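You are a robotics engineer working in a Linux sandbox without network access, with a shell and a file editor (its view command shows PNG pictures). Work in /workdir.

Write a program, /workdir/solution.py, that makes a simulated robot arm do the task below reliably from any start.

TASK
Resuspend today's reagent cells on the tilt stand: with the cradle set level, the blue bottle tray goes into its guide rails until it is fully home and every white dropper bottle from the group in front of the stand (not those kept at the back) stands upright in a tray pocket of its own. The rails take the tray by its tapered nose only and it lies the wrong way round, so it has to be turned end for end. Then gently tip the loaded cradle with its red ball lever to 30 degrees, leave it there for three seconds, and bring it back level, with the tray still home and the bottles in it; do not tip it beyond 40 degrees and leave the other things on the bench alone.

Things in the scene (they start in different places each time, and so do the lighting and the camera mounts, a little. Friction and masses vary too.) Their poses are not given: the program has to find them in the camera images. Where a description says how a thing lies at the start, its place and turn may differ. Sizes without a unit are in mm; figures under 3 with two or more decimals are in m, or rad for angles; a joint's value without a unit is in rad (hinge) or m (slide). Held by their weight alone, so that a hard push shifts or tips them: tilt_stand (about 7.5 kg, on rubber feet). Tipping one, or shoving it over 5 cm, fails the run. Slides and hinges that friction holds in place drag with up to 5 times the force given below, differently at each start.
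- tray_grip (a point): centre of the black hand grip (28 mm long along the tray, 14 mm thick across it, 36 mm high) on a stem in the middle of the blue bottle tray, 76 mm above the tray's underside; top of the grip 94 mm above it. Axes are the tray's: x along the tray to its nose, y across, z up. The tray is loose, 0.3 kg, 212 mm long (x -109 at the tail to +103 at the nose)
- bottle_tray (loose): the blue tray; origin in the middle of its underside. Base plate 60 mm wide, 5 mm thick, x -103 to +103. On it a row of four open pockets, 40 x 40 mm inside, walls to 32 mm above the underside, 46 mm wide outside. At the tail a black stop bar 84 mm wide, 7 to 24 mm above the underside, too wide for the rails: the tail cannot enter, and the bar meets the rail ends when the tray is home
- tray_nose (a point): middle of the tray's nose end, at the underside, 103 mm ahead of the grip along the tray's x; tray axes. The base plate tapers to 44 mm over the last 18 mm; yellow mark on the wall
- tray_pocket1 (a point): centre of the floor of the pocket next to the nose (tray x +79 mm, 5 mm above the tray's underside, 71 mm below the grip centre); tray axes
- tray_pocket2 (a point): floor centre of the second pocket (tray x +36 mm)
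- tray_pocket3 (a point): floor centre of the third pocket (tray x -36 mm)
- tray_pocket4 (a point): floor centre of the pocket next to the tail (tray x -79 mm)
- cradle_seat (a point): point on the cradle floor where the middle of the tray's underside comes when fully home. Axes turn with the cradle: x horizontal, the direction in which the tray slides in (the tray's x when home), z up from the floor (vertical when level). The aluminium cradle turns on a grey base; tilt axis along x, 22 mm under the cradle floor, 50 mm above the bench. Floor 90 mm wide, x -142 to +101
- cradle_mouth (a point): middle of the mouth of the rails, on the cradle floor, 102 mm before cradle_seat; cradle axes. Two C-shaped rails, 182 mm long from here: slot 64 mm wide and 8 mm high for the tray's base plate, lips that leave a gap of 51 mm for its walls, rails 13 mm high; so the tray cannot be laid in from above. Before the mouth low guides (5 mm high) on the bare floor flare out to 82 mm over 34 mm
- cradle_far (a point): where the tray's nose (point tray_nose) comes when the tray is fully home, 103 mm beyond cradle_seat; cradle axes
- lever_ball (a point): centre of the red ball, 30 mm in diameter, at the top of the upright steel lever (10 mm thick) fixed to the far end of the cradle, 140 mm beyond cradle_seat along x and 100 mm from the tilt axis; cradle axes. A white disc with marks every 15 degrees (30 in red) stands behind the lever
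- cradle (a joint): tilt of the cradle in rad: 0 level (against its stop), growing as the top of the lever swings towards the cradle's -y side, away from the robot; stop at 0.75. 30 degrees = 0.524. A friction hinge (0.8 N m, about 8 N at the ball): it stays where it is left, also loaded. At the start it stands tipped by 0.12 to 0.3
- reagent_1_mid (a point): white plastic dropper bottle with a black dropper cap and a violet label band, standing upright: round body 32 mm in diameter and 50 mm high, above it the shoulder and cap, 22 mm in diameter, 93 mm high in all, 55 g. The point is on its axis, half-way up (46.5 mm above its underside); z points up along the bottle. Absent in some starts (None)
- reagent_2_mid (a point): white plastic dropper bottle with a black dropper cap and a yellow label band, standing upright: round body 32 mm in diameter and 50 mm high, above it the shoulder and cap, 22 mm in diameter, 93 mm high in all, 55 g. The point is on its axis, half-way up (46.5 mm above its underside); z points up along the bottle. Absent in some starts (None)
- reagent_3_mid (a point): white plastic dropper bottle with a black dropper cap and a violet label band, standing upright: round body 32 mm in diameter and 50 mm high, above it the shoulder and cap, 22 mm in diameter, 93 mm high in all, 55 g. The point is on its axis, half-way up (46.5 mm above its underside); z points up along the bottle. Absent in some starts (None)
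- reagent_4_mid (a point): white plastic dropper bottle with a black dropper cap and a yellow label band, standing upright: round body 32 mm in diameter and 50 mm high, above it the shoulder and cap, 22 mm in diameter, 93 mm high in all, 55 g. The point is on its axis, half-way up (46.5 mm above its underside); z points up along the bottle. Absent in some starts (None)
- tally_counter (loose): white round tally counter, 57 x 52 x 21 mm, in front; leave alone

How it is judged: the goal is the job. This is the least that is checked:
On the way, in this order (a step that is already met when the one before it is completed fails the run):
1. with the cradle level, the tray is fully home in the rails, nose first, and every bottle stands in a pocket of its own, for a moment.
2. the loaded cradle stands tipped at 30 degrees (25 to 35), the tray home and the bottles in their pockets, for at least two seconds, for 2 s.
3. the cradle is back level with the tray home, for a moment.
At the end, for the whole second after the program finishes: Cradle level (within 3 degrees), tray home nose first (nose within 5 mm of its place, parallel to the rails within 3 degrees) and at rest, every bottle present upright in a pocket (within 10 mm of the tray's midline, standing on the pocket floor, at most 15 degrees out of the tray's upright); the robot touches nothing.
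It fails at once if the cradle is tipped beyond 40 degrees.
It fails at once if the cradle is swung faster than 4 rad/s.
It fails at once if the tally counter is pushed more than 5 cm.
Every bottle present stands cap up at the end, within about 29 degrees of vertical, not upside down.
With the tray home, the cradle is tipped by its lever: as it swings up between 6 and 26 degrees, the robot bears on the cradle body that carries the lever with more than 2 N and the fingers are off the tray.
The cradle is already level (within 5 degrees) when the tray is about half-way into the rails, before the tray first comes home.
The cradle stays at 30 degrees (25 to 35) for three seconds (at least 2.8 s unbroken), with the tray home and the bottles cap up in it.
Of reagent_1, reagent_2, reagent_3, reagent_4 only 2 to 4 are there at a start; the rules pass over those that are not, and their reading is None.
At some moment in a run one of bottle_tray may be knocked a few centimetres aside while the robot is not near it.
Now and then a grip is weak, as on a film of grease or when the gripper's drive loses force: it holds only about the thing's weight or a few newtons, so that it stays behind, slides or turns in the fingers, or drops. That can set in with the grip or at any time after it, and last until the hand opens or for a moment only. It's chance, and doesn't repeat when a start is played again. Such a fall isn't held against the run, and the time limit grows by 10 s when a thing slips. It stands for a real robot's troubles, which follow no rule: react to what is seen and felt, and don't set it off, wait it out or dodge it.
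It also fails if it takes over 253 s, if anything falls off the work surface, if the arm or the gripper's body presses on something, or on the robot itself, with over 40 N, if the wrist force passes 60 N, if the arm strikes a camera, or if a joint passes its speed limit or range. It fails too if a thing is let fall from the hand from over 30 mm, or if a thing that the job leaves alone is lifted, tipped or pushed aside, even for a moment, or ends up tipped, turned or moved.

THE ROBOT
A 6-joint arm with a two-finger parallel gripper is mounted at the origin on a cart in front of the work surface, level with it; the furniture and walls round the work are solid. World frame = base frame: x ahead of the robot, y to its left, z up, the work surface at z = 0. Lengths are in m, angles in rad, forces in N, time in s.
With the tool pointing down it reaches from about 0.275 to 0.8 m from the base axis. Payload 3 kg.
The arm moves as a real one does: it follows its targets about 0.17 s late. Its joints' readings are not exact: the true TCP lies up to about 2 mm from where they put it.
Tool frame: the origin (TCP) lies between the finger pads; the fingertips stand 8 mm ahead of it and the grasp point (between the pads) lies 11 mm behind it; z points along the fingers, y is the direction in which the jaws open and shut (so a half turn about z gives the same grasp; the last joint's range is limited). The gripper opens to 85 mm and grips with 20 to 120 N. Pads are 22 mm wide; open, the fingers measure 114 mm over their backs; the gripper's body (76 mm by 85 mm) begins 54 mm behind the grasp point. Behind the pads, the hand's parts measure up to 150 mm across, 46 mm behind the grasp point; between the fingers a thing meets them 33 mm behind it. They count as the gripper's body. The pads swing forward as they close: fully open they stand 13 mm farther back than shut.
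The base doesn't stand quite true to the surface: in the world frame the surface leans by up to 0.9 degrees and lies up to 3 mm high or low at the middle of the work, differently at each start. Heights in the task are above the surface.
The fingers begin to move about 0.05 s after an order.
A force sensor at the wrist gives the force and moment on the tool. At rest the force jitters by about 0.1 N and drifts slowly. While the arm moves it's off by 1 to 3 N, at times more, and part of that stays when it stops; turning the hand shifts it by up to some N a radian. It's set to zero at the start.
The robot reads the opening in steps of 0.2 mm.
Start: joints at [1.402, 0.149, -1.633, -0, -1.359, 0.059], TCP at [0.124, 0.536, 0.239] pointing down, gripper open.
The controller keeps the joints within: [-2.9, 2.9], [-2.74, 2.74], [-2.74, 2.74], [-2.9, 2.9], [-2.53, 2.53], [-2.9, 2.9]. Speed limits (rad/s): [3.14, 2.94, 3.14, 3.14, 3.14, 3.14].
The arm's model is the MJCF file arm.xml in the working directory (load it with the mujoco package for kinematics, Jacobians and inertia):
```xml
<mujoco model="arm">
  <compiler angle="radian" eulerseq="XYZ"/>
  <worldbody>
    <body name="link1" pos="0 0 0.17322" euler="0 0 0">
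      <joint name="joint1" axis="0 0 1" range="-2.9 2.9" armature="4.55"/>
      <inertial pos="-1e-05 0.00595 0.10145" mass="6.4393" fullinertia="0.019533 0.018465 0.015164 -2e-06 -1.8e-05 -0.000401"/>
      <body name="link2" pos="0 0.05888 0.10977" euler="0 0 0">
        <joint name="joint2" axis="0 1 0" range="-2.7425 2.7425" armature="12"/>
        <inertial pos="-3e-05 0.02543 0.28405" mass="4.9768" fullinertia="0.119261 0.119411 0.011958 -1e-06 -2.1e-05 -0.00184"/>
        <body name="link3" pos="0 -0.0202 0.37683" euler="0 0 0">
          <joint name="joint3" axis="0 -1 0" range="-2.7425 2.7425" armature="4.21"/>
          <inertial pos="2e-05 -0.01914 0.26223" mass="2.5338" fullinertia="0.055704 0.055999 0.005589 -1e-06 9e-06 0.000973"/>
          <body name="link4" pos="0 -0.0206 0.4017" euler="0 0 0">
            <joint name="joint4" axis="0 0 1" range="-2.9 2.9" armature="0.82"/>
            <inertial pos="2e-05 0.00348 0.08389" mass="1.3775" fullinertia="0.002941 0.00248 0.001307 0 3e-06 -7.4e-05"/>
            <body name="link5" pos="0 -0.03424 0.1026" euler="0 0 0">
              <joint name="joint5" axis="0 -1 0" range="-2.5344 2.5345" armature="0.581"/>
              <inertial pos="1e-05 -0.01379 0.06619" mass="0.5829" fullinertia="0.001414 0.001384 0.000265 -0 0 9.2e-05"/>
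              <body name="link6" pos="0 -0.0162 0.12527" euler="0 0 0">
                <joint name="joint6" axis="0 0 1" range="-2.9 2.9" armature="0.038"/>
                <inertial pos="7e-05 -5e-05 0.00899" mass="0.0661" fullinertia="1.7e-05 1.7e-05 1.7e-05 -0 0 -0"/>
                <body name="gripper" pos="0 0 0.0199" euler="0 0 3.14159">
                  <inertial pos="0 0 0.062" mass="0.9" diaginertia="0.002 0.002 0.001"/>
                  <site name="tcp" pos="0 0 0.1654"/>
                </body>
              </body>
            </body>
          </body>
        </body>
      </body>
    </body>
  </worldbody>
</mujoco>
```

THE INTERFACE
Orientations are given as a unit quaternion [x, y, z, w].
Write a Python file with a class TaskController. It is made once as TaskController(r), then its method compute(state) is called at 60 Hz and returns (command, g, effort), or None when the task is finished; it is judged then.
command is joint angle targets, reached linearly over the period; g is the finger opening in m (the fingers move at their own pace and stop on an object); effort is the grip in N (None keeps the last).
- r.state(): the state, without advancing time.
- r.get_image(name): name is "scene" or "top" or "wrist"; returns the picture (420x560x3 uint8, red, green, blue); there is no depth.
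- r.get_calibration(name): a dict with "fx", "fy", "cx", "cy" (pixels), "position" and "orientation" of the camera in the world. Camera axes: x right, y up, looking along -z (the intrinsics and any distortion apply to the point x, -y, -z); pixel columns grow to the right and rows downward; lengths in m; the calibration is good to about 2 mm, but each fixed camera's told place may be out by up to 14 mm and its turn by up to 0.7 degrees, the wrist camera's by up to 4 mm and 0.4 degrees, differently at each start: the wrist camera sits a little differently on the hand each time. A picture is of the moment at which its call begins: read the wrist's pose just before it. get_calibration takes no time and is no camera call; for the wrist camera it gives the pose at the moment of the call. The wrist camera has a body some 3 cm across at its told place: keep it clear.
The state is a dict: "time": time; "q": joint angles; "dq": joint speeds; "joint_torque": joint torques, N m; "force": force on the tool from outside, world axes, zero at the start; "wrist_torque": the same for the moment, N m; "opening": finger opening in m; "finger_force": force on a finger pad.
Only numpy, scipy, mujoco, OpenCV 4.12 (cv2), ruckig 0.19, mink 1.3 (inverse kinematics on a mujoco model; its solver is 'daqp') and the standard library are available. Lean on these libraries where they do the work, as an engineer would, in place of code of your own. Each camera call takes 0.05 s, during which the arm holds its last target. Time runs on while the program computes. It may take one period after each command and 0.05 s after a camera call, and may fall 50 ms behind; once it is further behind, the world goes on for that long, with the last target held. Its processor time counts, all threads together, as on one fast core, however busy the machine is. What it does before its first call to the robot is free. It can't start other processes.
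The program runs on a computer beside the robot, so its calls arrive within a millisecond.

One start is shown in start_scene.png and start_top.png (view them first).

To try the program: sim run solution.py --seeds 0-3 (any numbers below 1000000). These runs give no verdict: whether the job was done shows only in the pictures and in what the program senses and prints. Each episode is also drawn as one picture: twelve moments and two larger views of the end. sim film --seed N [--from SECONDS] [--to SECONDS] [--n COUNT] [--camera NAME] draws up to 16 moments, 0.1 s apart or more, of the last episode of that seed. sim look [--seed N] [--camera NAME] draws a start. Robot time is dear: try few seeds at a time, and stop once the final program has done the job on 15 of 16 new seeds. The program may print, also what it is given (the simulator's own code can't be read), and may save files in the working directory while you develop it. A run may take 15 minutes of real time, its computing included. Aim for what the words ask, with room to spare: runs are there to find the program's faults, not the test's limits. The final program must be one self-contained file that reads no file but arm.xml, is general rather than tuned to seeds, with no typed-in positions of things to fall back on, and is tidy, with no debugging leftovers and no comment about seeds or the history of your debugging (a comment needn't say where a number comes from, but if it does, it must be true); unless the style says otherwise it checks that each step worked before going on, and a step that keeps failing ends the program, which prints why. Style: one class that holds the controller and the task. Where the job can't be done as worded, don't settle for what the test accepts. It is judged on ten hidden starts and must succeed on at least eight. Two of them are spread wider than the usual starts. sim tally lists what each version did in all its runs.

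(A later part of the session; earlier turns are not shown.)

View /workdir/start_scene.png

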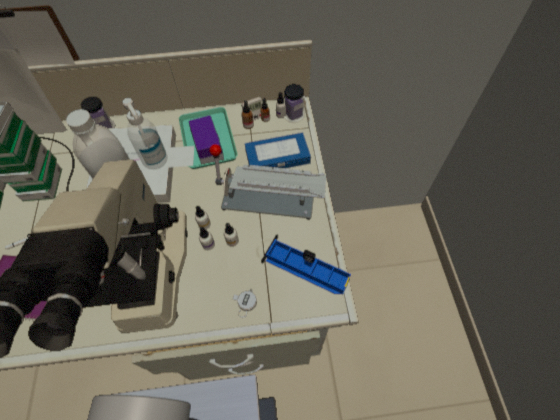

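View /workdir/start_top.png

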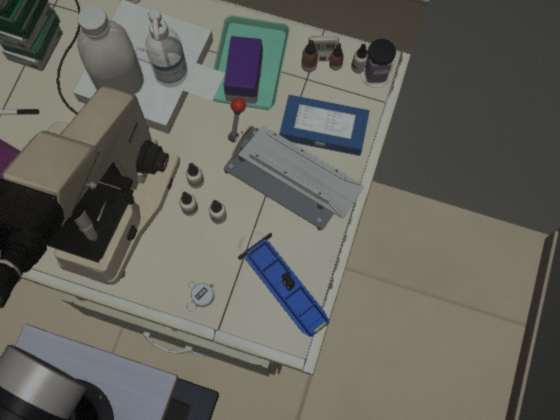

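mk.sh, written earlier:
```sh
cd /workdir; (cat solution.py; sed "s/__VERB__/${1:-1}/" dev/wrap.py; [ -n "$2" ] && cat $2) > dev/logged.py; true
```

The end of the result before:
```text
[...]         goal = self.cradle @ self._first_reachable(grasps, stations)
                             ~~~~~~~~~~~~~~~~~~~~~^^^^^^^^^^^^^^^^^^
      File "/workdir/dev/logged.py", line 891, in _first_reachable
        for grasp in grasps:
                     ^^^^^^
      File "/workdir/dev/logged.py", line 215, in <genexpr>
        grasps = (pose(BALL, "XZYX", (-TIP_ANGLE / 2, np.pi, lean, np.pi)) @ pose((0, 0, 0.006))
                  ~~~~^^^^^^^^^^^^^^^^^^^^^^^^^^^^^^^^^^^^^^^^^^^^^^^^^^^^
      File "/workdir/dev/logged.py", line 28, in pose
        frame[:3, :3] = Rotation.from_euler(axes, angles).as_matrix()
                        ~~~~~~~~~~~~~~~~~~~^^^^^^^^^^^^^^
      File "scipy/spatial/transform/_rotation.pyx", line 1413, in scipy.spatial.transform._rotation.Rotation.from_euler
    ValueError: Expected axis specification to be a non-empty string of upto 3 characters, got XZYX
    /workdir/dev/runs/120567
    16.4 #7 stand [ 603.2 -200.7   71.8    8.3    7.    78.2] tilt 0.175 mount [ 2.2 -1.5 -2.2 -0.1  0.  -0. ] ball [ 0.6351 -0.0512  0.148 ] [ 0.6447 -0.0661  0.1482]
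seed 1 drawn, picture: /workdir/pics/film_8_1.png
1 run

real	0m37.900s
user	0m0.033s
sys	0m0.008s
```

```bash
cd /workdir; python - <<'E'
s=open('solution.py').read()
s=s.replace('''pose(BALL, "XZYX", (-TIP_ANGLE / 2, np.pi, lean, np.pi)) @ pose((0, 0, 0.006))''','''pose(BALL, "XY", (-TIP_ANGLE / 2, np.pi - lean)) @ pose((0, 0, 0.006))''')
open('solution.py','w').write(s)
E
sh dev/mk.sh; time sim run dev/logged.py --seeds 1
```

```text
seed 1: ran (78.48 s, 1.77 s of it while the program computed)
  peaks (forces smoothed over 0.04 s; joint_speed as a share of its limit): {'wrist_N': 35.93, 'joint_speed': 0.49}
  printed:
    /workdir/dev/logged.py:229: RuntimeWarning: invalid value encountered in divide
      along /= norm(along)
    /workdir/dev/runs/120567
    16.2 #7 stand [ 603.2 -200.7   71.7    8.3    7.    78.2] tilt 0.175 mount [ 2.2 -1.4 -2.2 -0.1  0.  -0. ] ball [ 0.6351 -0.0512  0.148 ] [ 0.6447 -0.0661  0.1482]
    20.6 #7 grip 0.026384 77.6 gave [-0.   0.1 -0.4] F [-8.4 -3.  15.5] q [ 2.83 -0.42  1.58  0.39  1.12 -1.86]
    21.7 #7 swing [-0.1395  0.25  ] False drag 2.0
    22.9 #7 swing [-0.105   0.03    8.0427] True drag 2.0
    22.9 #7 release at [142.3  -2.9  72.5] F [ 4.2 -9.1  6.1] 78.6
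    24.3 #7 survey start
    30.3 #11 SURVEY cpu 0.6 screws 17 cradle [ 599.7 -200.1   72.4] [-0.0012  0.0314] tray None shares [1.0, 1.0, 1.0, 1.0, 0.62, 0.47, 0.44, 0.25]
    30.3 #11    bottles [ 12.7 101.4 -70.7   1. ] [ 11.3 174.1 -69.9   1. ] [ 81.9 111.8 -70.8   1. ] [ 84.9 189.  -70.    1. ] [137.1   1.5 -83.5   1. ]
    33.3 #11 grip 0.02619 77.4 gave [ 0.   0.2 -0.6] F [-12.8  -3.   17.5] q [ 2.82 -0.29  1.76  0.46  0.95 -1.97]
    33.3 #11 swing [0.   0.25] False drag 2.0
    34.6 #11 swing [-0.1014  0.03    8.0427] True drag 2.0
    34.6 #11 release at [142.3  -3.1  72.8] F [  3.5 -13.9  10.7] 78.2
    36.0 #11 survey start
    42.0 #15 SURVEY cpu 0.4 screws 17 cradle [ 599.7 -200.1   72.4] [-0.0025  0.0309] tray None shares [1.0, 1.0, 1.0, 1.0, 0.62, 0.46]
    42.0 #15    bottles [ 84.8 189.  -69.7   1. ] [ 81.9 111.9 -70.8   1. ] [ 12.7 101.4 -70.8   1. ] [ 11.2 174.1 -69.8   1. ] [137.5   1.2 -83.9   1. ]
    45.1 #15 grip 0.02619 77.4 gave [ 0.   0.2 -0.6] F [-12.9  -3.   18. ] q [ 2.82 -0.29  1.76  0.46  0.95 -1.97]
    45.1 #15 swing [0.   0.25] False drag 2.0
    46.5 #15 swing [-0.1009  0.03    8.0427] True drag 2.0
    46.5 #15 release at [142.2  -3.   72.8] F [  3.2 -13.5  10.5] 78.2
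    47.8 #15 survey start
    53.8 #19 SURVEY cpu 0.4 screws 17 cradle [ 599.7 -200.1   72.5] [0.0001 0.033 ] tray None shares [1.0, 1.0, 1.0, 1.0, 0.64, 0.43, 0.28]
    53.8 #19    bottles [ 11.4 173.9 -69.7   1. ] [ 85.  188.8 -70.1   1. ] [ 12.7 101.4 -70.8   1. ] [ 81.9 111.7 -71.    1. ] [136.9   1.2 -83.8   1. ]
    56.8 #19 grip 0.02619 77.3 gave [-0.   0.2 -0.6] F [-12.7  -3.1  17.6] q [ 2.82 -0.29  1.76  0.46  0.96 -1.97]
    56.8 #19 swing [0.   0.25] False drag 2.0
    58.2 #19 swing [-0.103   0.03    8.0427] True drag 2.0
    58.2 #19 release at [142.2  -3.1  72.8] F [  3.  -14.2  10.2] 78.2
    59.5 #19 survey start
    65.5 #23 SURVEY cpu 0.3 screws 17 cradle [ 599.7 -200.1   72.5] [-0.0026  0.0309] tray None shares [1.0, 1.0, 1.0, 1.0, 0.62, 0.44, 0.28]
    65.5 #23    bottles [ 12.7 101.4 -70.8   1. ] [ 84.9 189.  -69.8   1. ] [ 81.9 111.9 -70.8   1. ] [ 11.3 174.1 -70.    1. ] [137.    2.1 -83.5   1. ]
    68.5 #23 grip 0.02619 77.4 gave [-0.   0.2 -0.6] F [-12.9  -2.7  17.7] q [ 2.82 -0.29  1.76  0.46  0.95 -1.97]
    68.5 #23 swing [0.   0.25] False drag 2.0
    69.9 #23 swing [-0.1009  0.03    8.0427] True drag 2.0
    69.9 #23 release at [142.2  -3.   72.8] F [  3.1 -13.7   9.7] 78.2
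    71.2 #23 survey start
    77.2 #27 SURVEY cpu 0.4 screws 17 cradle [ 599.7 -200.1   72.5] [-0.0015  0.0335] tray None shares [1.0, 1.0, 1.0, 1.0, 0.54, 0.35]
    77.2 #27    bottles [ 11.2 174.  -69.9   1. ] [ 84.8 188.8 -69.9   1. ] [ 81.9 111.8 -70.9   1. ] [ 12.6 101.3 -70.8   1. ]
    Stopped: 'level cradle' keeps failing: the survey shows it undone
seed 1 drawn, picture: /workdir/pics/film_9_1.png
1 run

real	2m47.082s
user	0m0.034s
sys	0m0.009s
```

```bash
cd /workdir; cat > dev/t3.py <<'E'
from off import *
vs=[V(120567,i) for i in range(1,12)]
mos([v.img[...,::-1] for v in vs],4)
A=ST(120567)
for a in A[(A[:,0]>19.6)&(A[:,0]<23.5)][::3]:
    print('%.2f'%a[0],six(inv(c.level)@c._fk(a[1:7]))[:3],six(inv(c.level)@c._fk(a[7:13]))[:3],np.round(a[13:16]@c.level[:3,:3],1),a[19:21].round(4))
E
python dev/t3.py; sim film --seed 1 --from 18.5 --to 23.5 --n 8 --camera wrist
```

View /workdir/dev/a.png

```text
19.62 [141.3 -17.7 103.3] [142.  -17.9  89. ] [5.3 8.4 0.9] [0.0539 0.    ]
19.67 [141.5 -17.7  99.2] [142.  -17.9  85. ] [5.1 8.8 0.7] [0.0539 0.    ]
19.72 [141.6 -17.8  95.2] [142.  -17.9  81. ] [5.3 8.4 0.6] [0.0539 0.    ]
19.77 [141.7 -17.8  91.1] [142.  -17.9  77.2] [5.  7.6 0.4] [0.0539 0.    ]
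19.82 [141.7 -17.8  87.1] [142.  -17.9  74.1] [5.1 7.6 0.7] [0.0539 0.    ]
19.87 [141.8 -17.8  83.2] [142.  -17.9  72. ] [5.2 7.7 0.3] [0.0539 0.    ]
19.92 [141.9 -17.8  79.4] [142.1 -17.9  71.1] [5.3 8.  0.8] [0.0539 0.    ]
19.97 [141.9 -17.7  76.2] [142.1 -17.9  70.9] [5.5 8.  0.5] [0.0539 0.    ]
20.02 [142.  -17.6  73.7] [142.1 -17.9  70.9] [5.3 8.2 0. ] [0.0539 0.    ]
20.07 [142.  -17.6  72.1] [142.1 -17.9  70.9] [5.1 8.6 0.3] [0.0539 0.    ]
20.12 [142.  -17.6  71.4] [142.1 -17.9  70.9] [5.5 8.3 0.3] [0.0539 0.    ]
20.17 [142.  -17.7  71.2] [142.1 -17.9  70.9] [5.5 8.2 0.4] [0.0539 0.    ]
20.22 [142.  -17.9  71.2] [142.1 -17.9  70.9] [5.5 8.2 0.6] [0.0539 0.    ]
20.27 [142.  -18.   71.2] [142.1 -17.9  70.9] [5.4 8.1 0.4] [0.0526 0.    ]
20.32 [142.  -18.   71.1] [142.1 -17.9  70.9] [5.4 8.2 0.3] [0.0458 0.    ]
20.37 [142.  -18.   71.1] [142.1 -17.9  70.9] [5.4 8.1 0.3] [0.0382 0.    ]
20.42 [142.  -18.   71.1] [142.1 -17.9  70.9] [5.5 8.  0.2] [0.0308 0.0002]
20.47 [142.  -17.9  71.2] [142.  -17.8  70.9] [ 0.4 16.2 17.4] [ 0.0264 77.4834]
20.52 [142.  -17.9  71.2] [142.  -17.8  71. ] [ 0.7 16.  16.1] [ 0.0264 77.5803]
20.57 [142.  -17.9  71.2] [142.  -17.8  71.1] [ 0.8 15.9 16.2] [ 0.0264 77.5811]
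20.62 [142.  -17.9  71.2] [141.9 -17.7  71.2] [ 0.8 15.9 16.2] [ 0.0264 77.5839]
20.67 [142.  -17.9  71.2] [141.9 -17.7  71.3] [ 0.9 15.8 16.1] [ 0.0264 77.5849]
20.72 [142.  -17.9  71.2] [141.9 -17.6  71.4] [ 0.8 15.9 16.1] [ 0.0264 77.5864]
20.77 [142.  -17.9  71.2] [141.8 -17.5  71.5] [ 0.8 15.8 16.3] [ 0.0264 77.587 ]
20.82 [142.  -17.9  71.2] [141.8 -17.1  71.6] [ 0.8 15.9 16.2] [ 0.0264 77.5881]
20.87 [142.  -17.9  71.2] [141.8 -16.7  71.8] [-0.6 14.9 17.8] [ 0.0264 77.7053]
20.92 [142.2 -17.8  71. ] [141.7 -16.1  72.1] [-7.2 14.2 28.4] [ 0.0264 78.9248]
20.97 [142.3 -17.9  70.9] [141.6 -15.4  72.4] [-10.6  15.7  33.3] [ 0.0264 79.3832]
21.02 [142.3 -17.9  70.9] [141.5 -14.5  72.7] [-10.3  13.4  31.4] [ 0.0264 79.1552]
21.07 [142.3 -17.8  70.9] [141.5 -13.5  73.1] [-10.8  10.7  28.8] [ 0.0264 78.9209]
21.12 [142.3 -17.6  70.9] [141.4 -12.3  73.4] [-11.5   6.7  25.7] [ 0.0264 78.6683]
21.17 [142.4 -17.3  71. ] [141.2 -11.2  73.7] [-13.2   4.7  23.9] [ 0.0264 78.6163]
21.22 [142.4 -16.5  71.1] [141.1 -10.   74. ] [-16.8   5.2  24.4] [ 0.0264 78.7245]
21.27 [142.5 -15.5  71.3] [141.   -8.8  74.3] [-17.6   5.4  23.1] [ 0.0264 78.6754]
21.32 [142.5 -14.3  71.4] [140.8  -7.8  74.5] [-17.    5.6  21.5] [ 0.0264 78.4468]
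21.37 [142.5 -13.   71.6] [140.7  -6.9  74.7] [-16.4   5.2  20.4] [ 0.0264 78.3334]
21.42 [142.5 -11.8  71.8] [140.6  -6.1  74.9] [-15.1   5.1  19.1] [ 0.0264 78.1714]
21.47 [142.5 -10.6  71.9] [140.4  -5.5  75. ] [-14.6   5.2  17.5] [ 0.0264 78.0419]
21.52 [142.5  -9.5  72. ] [140.3  -5.   75.2] [-13.5   5.   15.8] [ 0.0264 77.9207]
21.57 [142.5  -8.5  72.1] [140.2  -4.6  75.3] [-13.3   4.4  14.8] [ 0.0264 77.8125]
21.62 [142.5  -7.7  72.2] [140.1  -4.4  75.4] [-12.6   4.7  13.7] [ 0.0264 77.7162]
21.67 [142.5  -7.1  72.2] [140.   -4.3  75.4] [-11.9   4.5  13. ] [ 0.0264 77.6291]
21.72 [142.4  -6.6  72.3] [139.9  -4.3  75.5] [-11.3   4.4  12.1] [ 0.0264 77.5972]
21.77 [142.4  -6.2  72.3] [139.8  -4.3  75.6] [-10.7   3.9  11.4] [ 0.0264 77.6503]
21.82 [142.4  -6.   72.3] [139.7  -4.2  75.6] [-10.    3.7  11. ] [ 0.0264 77.6885]
21.87 [142.4  -5.9  72.4] [139.6  -4.1  75.7] [-9.9  3.9 10.8] [ 0.0262 77.7111]
21.92 [142.4  -5.8  72.4] [139.5  -3.9  75.8] [-9.5  4.  10.7] [ 0.0262 77.7227]
21.97 [142.4  -5.7  72.4] [139.5  -3.8  75.8] [-9.3  4.1 10.3] [ 0.0262 77.7323]
22.02 [142.4  -5.6  72.4] [139.4  -3.6  75.9] [-8.9  3.9 10. ] [ 0.0262 77.7534]
22.07 [142.4  -5.4  72.4] [139.3  -3.4  75.9] [-8.4  3.3  9.9] [ 0.0262 77.7841]
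22.12 [142.4  -5.2  72.4] [139.2  -3.3  76. ] [-8.   3.4  9.3] [ 0.0262 77.8195]
22.17 [142.4  -5.1  72.4] [139.2  -3.1  76. ] [-7.6  3.3  9.1] [ 0.0262 77.854 ]
22.22 [142.4  -4.9  72.4] [139.1  -3.   76.1] [-7.4  3.2  8.7] [ 0.0262 77.8862]
22.27 [142.4  -4.7  72.5] [139.   -2.8  76.1] [-7.1  2.8  8.3] [ 0.0262 77.9161]
22.32 [142.4  -4.5  72.5] [139.   -2.6  76.2] [-6.9  2.8  8.1] [ 0.0262 77.945 ]
22.37 [142.4  -4.3  72.5] [138.9  -2.5  76.2] [-6.3  2.9  7.8] [ 0.0262 77.9723]
22.42 [142.4  -4.1  72.5] [138.8  -2.3  76.3] [-6.1  2.8  7.4] [ 0.0262 77.9991]
22.47 [142.4  -3.9  72.5] [138.8  -2.2  76.3] [-5.9  2.7  7.3] [ 0.0262 78.0245]
22.52 [142.3  -3.8  72.5] [138.7  -2.   76.3] [-5.7  2.6  7.1] [ 0.0262 78.0483]
22.57 [142.3  -3.6  72.5] [138.7  -1.9  76.4] [-5.1  2.5  6.7] [ 0.0262 78.0709]
22.62 [142.3  -3.4  72.5] [138.6  -1.7  76.4] [-4.8  2.5  6.5] [ 0.0262 78.0942]
22.67 [142.3  -3.2  72.5] [138.6  -1.6  76.4] [-4.7  2.4  6.2] [ 0.0262 78.1147]
22.72 [142.3  -3.1  72.5] [138.5  -1.4  76.5] [-4.4  2.3  5.8] [ 0.0262 78.1358]
22.77 [142.3  -2.9  72.6] [138.5  -1.2  76.5] [-3.9  1.   5.4] [ 0.0262 78.1953]
22.82 [142.3  -2.8  72.6] [138.4  -1.1  76.5] [-3.4 -0.1  4.3] [ 0.0262 78.275 ]
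22.87 [142.3  -2.8  72.6] [142.3  -2.8  72.6] [-2.9 -1.3  3.7] [ 0.0262 78.3233]
22.92 [142.3  -2.9  72.5] [142.3  -2.8  72.6] [-2.9  2.1  7.4] [ 0.0262 78.7234]
22.97 [142.3  -2.9  72.5] [142.3  -2.8  72.6] [-2.6  2.3  6.7] [ 0.0262 78.6405]
23.02 [142.5  -2.8  72.4] [142.3  -2.8  72.6] [ 6.   5.7 -2. ] [0.0299 1.975 ]
23.07 [142.5  -2.8  72.4] [142.3  -2.8  72.6] [ 5.8  8.7 -0.2] [0.0371 0.    ]
23.12 [142.5  -2.8  72.4] [142.3  -2.8  72.6] [ 5.7  8.8 -0. ] [0.0444 0.    ]
23.17 [142.5  -2.8  72.4] [142.3  -2.8  72.6] [5.7 8.6 0.1] [0.0497 0.    ]
23.22 [142.5  -2.8  72.4] [142.3  -2.8  72.6] [5.7 8.4 0. ] [0.0501 0.    ]
23.27 [142.5  -2.8  72.4] [142.3  -2.8  72.6] [5.8 8.5 0.1] [0.0501 0.    ]
23.32 [142.5  -2.8  72.4] [142.3  -2.8  72.6] [5.7 8.6 0. ] [0.0501 0.    ]
23.37 [142.5  -2.8  72.4] [142.3  -2.8  72.6] [5.7 8.6 0.2] [0.0501 0.    ]
23.42 [142.5  -2.7  72.1] [142.3  -2.8  72.7] [5.9 8.5 0. ] [0.0501 0.    ]
23.47 [142.5  -2.6  71.7] [142.3  -2.8  73.2] [5.8 8.5 0. ] [0.0501 0.    ]
picture: /workdir/pics/part_0_1.png
```

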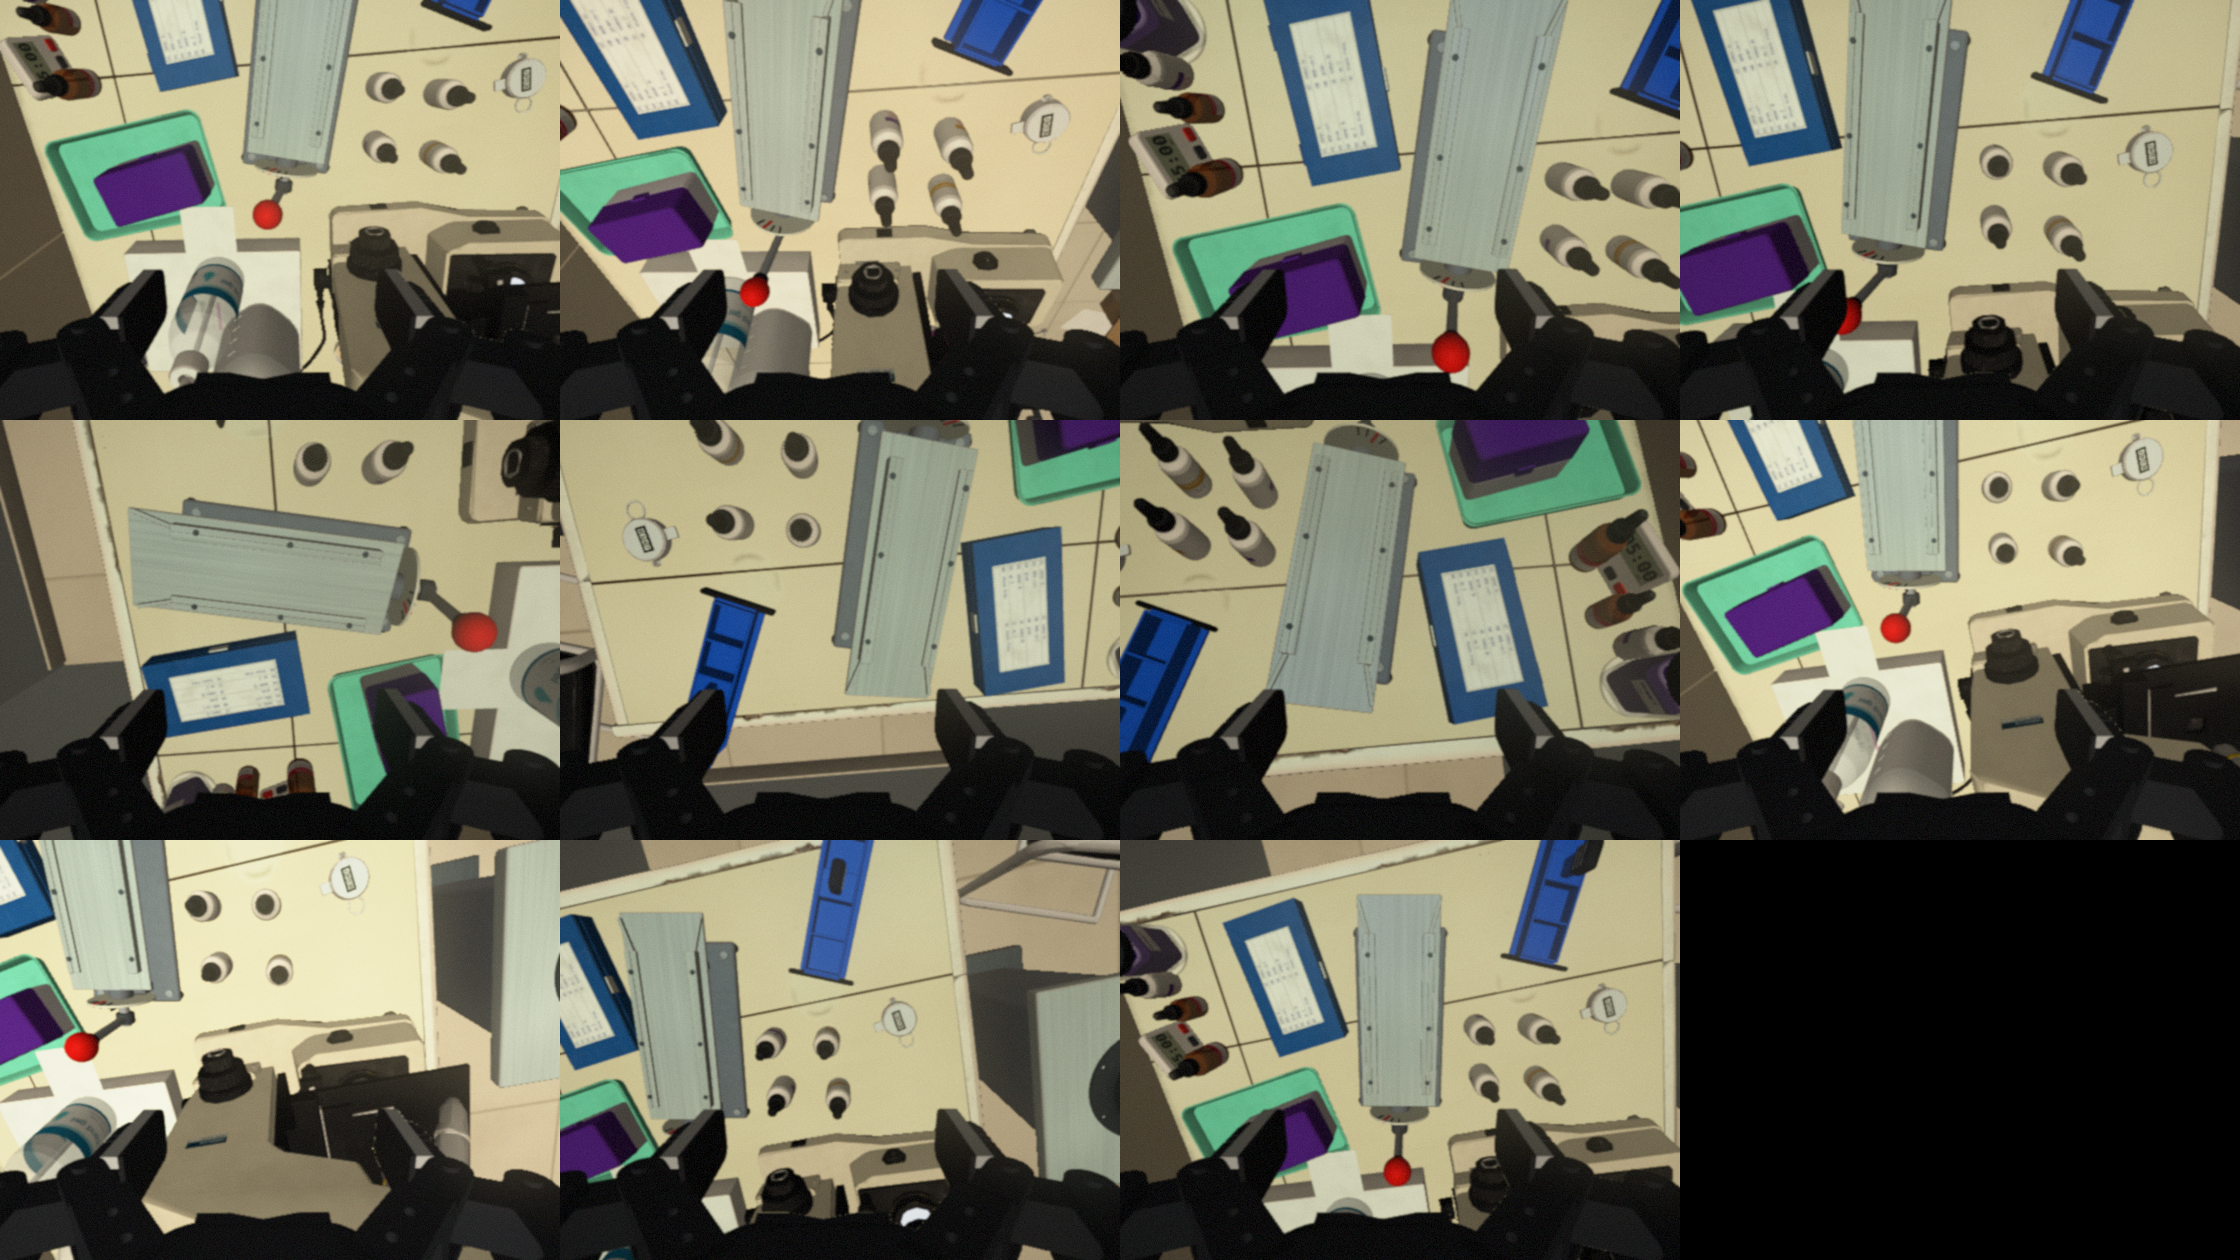

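```bash
cd /workdir; cat > dev/t3.py <<'E'
from off import *
V(120567,9)
A=ST(120567)
for a in A[(A[:,0]>20.4)&(A[:,0]<24.6)][::6]:
    print('%.2f'%a[0],np.round(1e3*(a[1:7]-A[A[:,0]>20.4][0,1:7]),1),np.round(1e3*(a[7:13]-a[1:7]),1),np.round(a[13:16]@c.level[:3,:3],1))
E
python dev/t3.py
```

```text
20.42 [0. 0. 0. 0. 0. 0.] [-0.  -0.2  0.2  0.1 -0.1  0. ] [5.5 8.  0.2]
20.52 [-0.1  0.2 -0.   0.1  0.4 -0. ] [-0.  -0.   0.3 -0.  -0.1  0. ] [ 0.7 16.  16.1]
20.62 [-0.1  0.2 -0.   0.1  0.4 -0. ] [-0.2  0.3  0.4 -0.1  0.2  0. ] [ 0.8 15.9 16.2]
20.72 [-0.1  0.2 -0.   0.1  0.4 -0. ] [-0.3  1.2  1.3  0.2 -0.5 -0.5] [ 0.8 15.9 16.1]
20.82 [-0.1  0.2 -0.   0.1  0.4 -0. ] [-0.7  6.3  7.9  2.  -6.6 -4. ] [ 0.8 15.9 16.2]
20.92 [-0.3  0.3  1.   1.5 -0.4 -2.1] [ -1.2  16.8  21.2   4.8 -18.9  -9.6] [-7.2 14.2 28.4]
21.02 [-0.4  4.5  7.4  3.9 -8.2 -6.7] [ -2.4  28.9  36.5   9.  -31.1 -17. ] [-10.3  13.4  31.4]
21.12 [ -0.4  15.5  23.    8.2 -26.2 -15.2] [ -4.   38.9  49.6  14.2 -39.9 -25.1] [-11.5   6.7  25.7]
21.22 [ -0.6  32.   45.9  14.4 -50.2 -27.8] [ -5.6  45.1  57.9  19.3 -45.1 -31.3] [-16.8   5.2  24.4]
21.32 [ -1.3  52.5  74.3  22.7 -77.  -44.3] [ -6.7  45.1  57.9  22.  -44.8 -33.1] [-17.    5.6  21.5]
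21.42 [  -2.8   73.6  104.2   33.7 -104.4  -62.1] [ -6.7  39.2  49.4  20.  -37.4 -29.6] [-15.1   5.1  19.1]
21.52 [  -4.    92.2  130.5   43.9 -128.6  -78.3] [ -6.5  30.7  37.   15.9 -26.2 -23. ] [-13.5   5.   15.8]
21.62 [  -5.   106.1  150.4   52.1 -146.8  -91.1] [ -6.2  21.5  23.6  10.6 -13.8 -14.9] [-12.6   4.7  13.7]
21.72 [  -5.7  115.   163.1   57.5 -158.2  -99.5] [-6.  13.5 11.8  5.6 -2.8 -7.4] [-11.3   4.4  12.1]
21.82 [  -6.   119.1  169.    60.2 -163.4 -103.7] [-6.  10.3  6.9  3.4  1.7 -4.1] [-10.    3.7  11. ]
21.92 [  -6.2  120.6  171.1   61.4 -165.2 -105.7] [-6.3 11.4  8.2  3.8  0.5 -4.7] [-9.5  4.  10.7]
22.02 [  -6.5  122.2  173.5   62.7 -167.4 -107.9] [-6.5 12.5  9.5  4.1 -0.6 -5.4] [-8.9  3.9 10. ]
22.12 [  -6.7  124.5  176.9   64.4 -170.3 -110.4] [-6.7 12.9  9.8  4.2 -1.  -5.6] [-8.   3.4  9.3]
22.22 [  -7.   127.1  180.6   66.1 -173.5 -113.1] [-6.9 13.   9.8  4.2 -1.1 -5.7] [-7.4  3.2  8.7]
22.32 [  -7.2  129.7  184.4   67.9 -176.8 -115.9] [-7.  13.1  9.7  4.1 -1.2 -5.7] [-6.9  2.8  8.1]
22.42 [  -7.5  132.3  188.2   69.8 -180.1 -118.7] [-7.2 13.2  9.7  4.1 -1.2 -5.7] [-6.1  2.8  7.4]
22.52 [  -7.7  134.9  191.9   71.6 -183.4 -121.5] [-7.3 13.2  9.6  4.  -1.2 -5.7] [-5.7  2.6  7.1]
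22.62 [  -8.   137.5  195.7   73.5 -186.8 -124.4] [-7.4 13.3  9.5  4.  -1.2 -5.7] [-4.8  2.5  6.5]
22.72 [  -8.2  140.1  199.5   75.4 -190.2 -127.2] [-7.5 13.3  9.5  3.9 -1.2 -5.7] [-4.4  2.3  5.8]
22.82 [  -8.4  142.6  203.2   77.4 -194.  -130. ] [-7.7 13.4  9.4  3.8 -0.9 -5.8] [-3.4 -0.1  4.3]
22.92 [  -8.5  144.2  206.    79.2 -197.5 -131.8] [ 0.  -1.3 -2.1 -1.4  2.8  1.3] [-2.9  2.1  7.4]
23.02 [  -8.3  144.1  206.2   79.2 -197.7 -131.9] [-0.2 -1.1 -2.3 -1.5  3.   1.5] [ 6.   5.7 -2. ]
23.12 [  -8.3  144.1  206.2   79.2 -197.5 -131.9] [-0.2 -1.2 -2.3 -1.5  2.8  1.5] [ 5.7  8.8 -0. ]
23.22 [  -8.3  144.1  206.2   79.2 -197.5 -131.9] [-0.2 -1.2 -2.3 -1.5  2.8  1.5] [5.7 8.4 0. ]
23.32 [  -8.3  144.1  206.2   79.2 -197.5 -131.9] [-0.2 -1.2 -2.3 -1.4  2.8  1.5] [5.7 8.6 0. ]
23.42 [  -8.2  143.7  206.2   79.2 -197.5 -131.9] [-0.2 -0.6 -2.4 -1.5  3.   1.6] [5.9 8.5 0. ]
23.52 [  -8.2  142.8  206.2   79.2 -197.5 -131.9] [-0.3  2.8 -4.2 -3.   6.8  3.9] [ 5.8  8.4 -0.1]
23.62 [  -8.3  142.7  206.1   79.2 -194.3 -130.1] [ -0.4  10.6 -10.1  -7.5  15.9   9.5] [5.4 8.4 0. ]
23.72 [  -8.3  142.7  204.    79.1 -186.6 -125.2] [ -0.7  23.5 -18.6 -14.8  29.5  17.4] [ 5.2  8.6 -0.8]
23.82 [  -8.2  148.8  195.4   72.2 -171.3 -116.1] [ -1.1  33.5 -25.4 -17.1  42.6  24.4] [ 4.7  8.2 -0.9]
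23.92 [  -8.3  164.8  181.9   63.4 -148.3 -102.8] [ -1.4  32.6 -28.8 -16.8  48.5  27.1] [ 4.7  8.8 -0.6]
24.02 [  -8.3  183.5  165.4   54.3 -121.1  -87.7] [ -1.7  24.8 -26.4 -14.   44.   24.1] [ 5.8  8.9 -0.6]
24.12 [ -8.3 199.  149.5  46.4 -95.4 -73.9] [ -1.8  15.4 -19.3  -9.6  32.   17.4] [5.6 8.5 0.2]
24.22 [ -8.3 209.3 137.4  40.7 -76.1 -63.7] [ -1.9   7.3 -10.5  -5.2  17.6   9.7] [5.5 8.9 0.2]
24.32 [ -8.2 214.5 130.5  37.5 -64.9 -57.7] [-1.9  2.3 -3.8 -2.2  6.8  3.9] [4.9 8.4 0.1]
24.42 [ -8.2 216.1 128.1  36.  -60.3 -54.9] [-1.4  2.7 -6.  -8.5 11.1  9. ] [ 5.5  8.8 -0.3]
24.52 [ -8.2 216.7 126.   32.4 -55.2 -50. ] [  0.6   9.1 -22.2 -33.9  40.7  32.8] [ 5.8  8.1 -1.1]
```

```bash
cd /workdir; cat > dev/ed.py <<'E'
class Ed:
    def __init__(s,f='/workdir/solution.py'): s.f=f; s.s=open(f).read()
    def __call__(s,a,b):
        assert s.s.count(a)==1,(s.s.count(a),a); s.s=s.s.replace(a,b)
    def between(s,a,z,b):
        i=s.s.index(a); j=s.s.index(z,i); s.s=s.s[:i]+b+s.s[j:]
    def save(s): open(s.f,'w').write(s.s)
E
PYTHONPATH=dev python - <<'E'
from ed import Ed
e=Ed()
e.s=e.s.replace('_grip_lever','_take_lever')
e('''        yield from self._grip(BALL_WIDTH, 80.0)
''','''        yield from self._tare()
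        self.opening, self.effort = BALL_WIDTH + 2 * LEVER_PLAY * LEVER_LENGTH, 100.0
        self.held, self.refuge = BALL_WIDTH, None
        yield from self._wait(0.2)
''')
e('''Take the ball with the jaws along its path, the hand upright at half the swing.''','''Put a pad on either side of the ball; the hand is upright at half the swing.

        The pads leave a little play, so that the arm does not strain against the hinge.
        ''')
e("BALL_WIDTH = 0.030\n","BALL_WIDTH, LEVER_LENGTH = 0.030, 0.100\nLEVER_PLAY = 0.02       # angle by which the hand leads the ball that it pushes\n")
e('''        for _ in range(3):
            yield from self._swing(TIP_ANGLE - tilt, 0.25)
            tilt = yield from self._see_tilt()
            if abs(tilt - TIP_ANGLE) < 0.03:
                break
            if abs(tilt - TIP_ANGLE) > 0.12:''','''        for play in (LEVER_PLAY, 0, 0, 0):
            yield from self._swing(TIP_ANGLE - tilt + play, 0.25)
            tilt = yield from self._see_tilt()
            if abs(tilt - TIP_ANGLE) < 0.03:
                break
            if abs(tilt - TIP_ANGLE) > 0.15:''')
e('''        near = min(tilt, 0.035)
        yield from self._swing(near - tilt, 0.25)
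        if not (yield from self._swing(-near - 0.07, 0.03, min(self.lever_drag + 6, 48.0))):''','''        if tilt > 0.03:
            yield from self._swing(0.01 - tilt, 0.25)
        if not (yield from self._swing(-0.18, 0.04, min(self.lever_drag + 8, 48.0))):''')
e("given += self._give(soft)","given = np.clip(given + self._give(soft), -0.007, 0.007)")
e("0.00015 * DT","0.0003 * DT")
e('''        for x, y in ((0.09, 0.06), (0.09, 0.19), (-0.07, 0.19), (-0.05, 0.0)):
            views.append((yield from self._look_at(apply(self.level, (x, y, 0)), 0.40)))''','''        for x, y, distance in ((0.02, 0.0, 0.38), (0.04, 0.15, 0.40),
                               (-0.07, 0.06, 0.42), (-0.15, 0.19, 0.48)):
            views.append((yield from self._look_at(apply(self.level, (x, y, 0)), distance)))''')
e('''        found, tried = [], []
''','''        found, tried = [], []
        decoys = [apply(self.level @ PIVOT, (BALL[0], 0, 0))]       # the lever's hub
        if self.tray is not None:
            decoys.append(apply(self.tray, (0, 0, GRIP_HEIGHT)))
''')
e("if all(norm(cap - other) > 0.015 for other in tried):","if all(norm(cap - other) > 0.018 for other in tried + decoys):")
e("if abs(openings[-1] - width) > 0.004:","if not -0.006 < openings[-1] - width < 0.003:")
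e("self._grip(GRIP_WIDTH, 80.0)","self._grip(GRIP_WIDTH, 60.0)")
e.save()
E
sh dev/mk.sh; time sim run dev/logged.py --seeds 1
```

```text
seed 1: ran (161.17 s, 4.26 s of it while the program computed)
  peaks (forces smoothed over 0.04 s; joint_speed as a share of its limit): {'wrist_N': 20.42, 'joint_speed': 0.52}
  printed:
    /workdir/dev/runs/120567
    16.4 #7 stand [ 603.2 -200.7   71.6    8.2    6.9   78.2] tilt 0.173 mount [ 2.3 -1.5 -2.1 -0.1  0.  -0.1] ball [ 0.6351 -0.0512  0.148 ] [ 0.6446 -0.0661  0.1482]
    21.8 #7 swing [-0.1632  0.25  ] False drag 8.9
    22.9 #7 swing [-0.18    0.04   16.8759] True drag 8.9
    22.9 #7 release at [145.8  -1.   70. ] F [15.2 -1.7 -7.7] 6.5
    24.3 #7 survey start
    30.2 #11 SURVEY cpu 0.4 screws 20 cradle [ 599.9 -200.    72.4] [-0.0023  0.0235] tray [-174.   189.2  -77.5   -3.4    0.4  168.2] shares [1.0, 1.0, 1.0, 1.0, 0.45, 0.35]
    30.2 #11    bottles [ 12.6 102.1 -72.6   1. ] [ 11.  174.6 -73.5   1. ] [ 81.8 112.5 -73.2   1. ] [ 84.7 189.7 -74.1   1. ]
    33.0 #13 fit tray [ 0.4  0.7  1.1  0.5 -2.4  0.1] 0.95
    34.2 #14 fit tray [-0.8  0.3  0.  -0.   0.   0. ] 0.84
    36.0 #14 grip 0.013386 60.2 gave [ 0.   0.  -0.5] F [ 0.4 -0.7  3.3] q [ 2.37 -0.23  1.91 -0.02  1.02 -1.93]
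    36.1 #15 mark [270.0704  39.9927]
    36.8 s, insert tray: the fingers have lost their hold
    37.8 #15 survey start
    43.9 #19 SURVEY cpu 0.3 screws 20 cradle [ 599.8 -200.    72.3] [-0.0047  0.0274] tray [-215.6  214.5  -79.3   -3.    -0.3  165.6] shares [1.0, 1.0, 1.0, 1.0, 0.41, 0.37]
    43.9 #19    bottles [ 12.7 101.9 -72.5   1. ] [ 81.9 112.3 -72.9   1. ] [ 11.  174.4 -73.2   1. ] [ 84.7 189.5 -73.7   1. ]
    46.5 #21 fit tray [ 0.   0.7  1.3  1.1 -1.8  0.1] 0.95
    47.7 #22 fit tray [-1.2  0.3  0.   0.  -0.   0. ] 0.84
    49.5 #22 grip 0.013386 61.0 gave [ 0.   0.  -0.3] F [-1.1  0.3  8.5] q [ 2.27 -0.23  1.91 -0.02  1.02 -1.98]
    49.6 #23 mark [270.      39.9854]
    51.1 #24 mark [271.2922  40.2118]
    53.9 #25 mark [270.2478  39.4828]
    55.9 #26 mark [270.1753  39.9556]
    57.6 #26 felt, short of goal [ 0.1 -0.   4.3]
    65.5 #26 release at [ 1.3 -0.2 65. ] F [ -2.2 -10.7  -2.6] 58.9
    66.9 #26 survey start
    74.6 #30 SURVEY cpu 0.8 screws 14 cradle [ 600.1 -200.    72.5] [-0.0034  0.0024] tray [  1.6  -6.8  -8.4 -17.1  -0.9  -0.1] shares [1.0, 1.0, 1.0, 1.0, 0.45, 0.44, 0.44]
    74.6 #30    bottles [ 12.6 102.4 -70.6   1. ] [ 11.  175.  -70.4   1. ] [ 84.6 190.  -70.1   1. ] [ 81.8 112.9 -71.    1. ]
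    77.2 #32 fit tray [-1.8  6.6  4.8 17.7  0.6  0.2] 0.69
    80.2 #33 fit tray [-1.   1.7  0.  -0.   0.  -0.1] 0.43
    80.2 s, insert tray: the tray is not where it was
    80.9 #33 survey start
    88.4 #37 SURVEY cpu 0.5 screws 14 cradle [ 600.1 -199.9   72.7] [0.0015 0.0023] tray [ 0.3  8.5 -9.1 55.4  1.  -0.6] shares [1.0, 1.0, 1.0, 1.0, 0.44, 0.42, 0.41, 0.36]
    88.4 #37    bottles [ 12.5 102.5 -71.    1. ] [ 11.  174.9 -70.4   1. ] [ 81.7 112.9 -71.5   1. ] [ 84.6 190.  -70.7   1. ]
    91.0 #39 fit tray [-1.4  2.8  2.8 -1.7 -0.3  0.7] 0.52
    91.0 s, insert tray: a pose is out of the arm's reach
    91.0 #39 survey start
    96.8 #43 SURVEY cpu 1.0 screws 16 cradle [ 599.7 -200.    71.9] [-0.0155  0.0213] tray [ 1.3  1.3 -1.3  1.7 -0.5 -0. ] shares [1.0, 1.0, 1.0, 1.0, 0.39, 0.39]
    96.8 #43    bottles [ 82.  112.4 -71.7   1. ] [ 11.2 174.6 -72.9   1. ] [ 12.8 101.9 -72.2   1. ] [ 84.7 189.6 -71.9   1. ]
    99.5 #44 fit cap [-0.8 -0.3 -0.   0.  -0.   0. ] 1.0
    101.2 #44 grip 0.02134 29.4 gave [ 0.  0. -0.] F [0.1 0.1 3. ] q [ 2.85 -0.26  1.89  0.08  1.02 -1.7 ]
    101.2 #45 inhand 45
    102.7 #46 inhand 45
    103.8 #47 inhand 45
    107.3 #47 felt, short of goal [ 0.1 -0.   8.9]
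    107.3 #47 release at [80.3 -0.8 71.1] F [-0.6  0.6 12.6] 30.5
    109.0 #48 fit cap [ 0.8  2.3  0.  -0.  -0.   0. ] 0.82
    111.4 #49 fit cap [-0.2  0.   0.   0.  -0.   0. ] 1.0
    113.0 #49 grip 0.02134 30.0 gave [ 0.  -0.  -0.2] F [ 0.2 -0.4  5.9] q [ 2.74 -0.11  2.04 -0.02  1.   -1.06]
    113.1 #50 inhand 49
    114.6 #51 inhand 49
    116.2 #52 inhand 49
    119.8 #52 felt, short of goal [0.1 0.  9.1]
    119.8 #52 release at [36.7 -0.8 70.9] F [-1.4  0.3 13.1] 30.6
    121.5 #53 fit cap [ 1.8  2.7  0.  -0.  -0.   0. ] 0.97
    123.8 #54 fit cap [-0. -0. -0.  0. -0.  0.] 1.0
    125.5 #54 grip 0.02134 29.7 gave [-0.   0.  -0.2] F [-0.1  0.3  7.7] q [ 2.77 -0.29  1.84 -0.02  1.03 -0.68]
    125.5 #55 inhand 49
    127.1 #56 inhand 49
    128.8 #57 inhand 49
    133.3 #57 release at [-35.3  -0.7  62.2] F [0.  0.  1.5] 8.0
    135.1 #58 fit cap [ 2.1  2.7  0.  -0.  -0.   0. ] 0.95
    137.5 #59 fit cap [-0.9 -0.2  0.   0.  -0.   0. ] 1.0
    139.2 #59 grip 0.02134 29.7 gave [ 0.  0. -0.] F [ 0.1 -0.1  4. ] q [ 2.84 -0.07  2.1   0.08  1.   -1.72]
    139.2 #60 inhand 45
    140.8 #61 inhand 45
    142.5 #62 inhand 45
    146.2 #62 felt, short of goal [0.1 0.1 8.9]
    146.2 #62 release at [-77.7  -0.7  69.8] F [-0.9  0.4 12.9] 30.6
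    147.8 #63 fit cap [ 0.9  2.3  0.  -0.  -0.   0. ] 0.92
    147.8 #63 survey start
    153.8 #67 SURVEY cpu 0.8 screws 14 cradle [ 600.2 -200.    72.7] [-0.0073 -0.0041] tray None shares [0.99, 0.97, 0.96, 0.89, 0.46, 0.44, 0.39, 0.23]
    153.8 #67    bottles [-77.3   0.8   4.    1. ] [80.4  0.5  5.   1. ] [38.3  1.   5.1  1. ] [-33.4   1.4   5.6   1. ]
    153.8 s, insert tray: the tray is not to be seen standing on the bench or the cradle
    153.8 #67 survey start
    159.9 #71 SURVEY cpu 0.4 screws 15 cradle [ 599.8 -200.    72.3] [-0.0045  0.0166] tray [  0.9  -6.4   7.  -13.5   1.   -0.1] shares [0.97, 0.96, 0.95, 0.88, 0.42, 0.4, 0.23]
    159.9 #71    bottles [80.7  1.7  4.8  1. ] [-77.1   1.9   4.7   1. ] [38.6  2.1  4.8  1. ] [-33.2   2.6   5.6   1. ]
    Stopped: 'insert tray' keeps failing: the tray is not to be seen standing on the bench or the cradle
seed 1 drawn, picture: /workdir/pics/film_10_1.png
1 run

real	9m13.256s
user	0m0.079s
sys	0m0.026s
```

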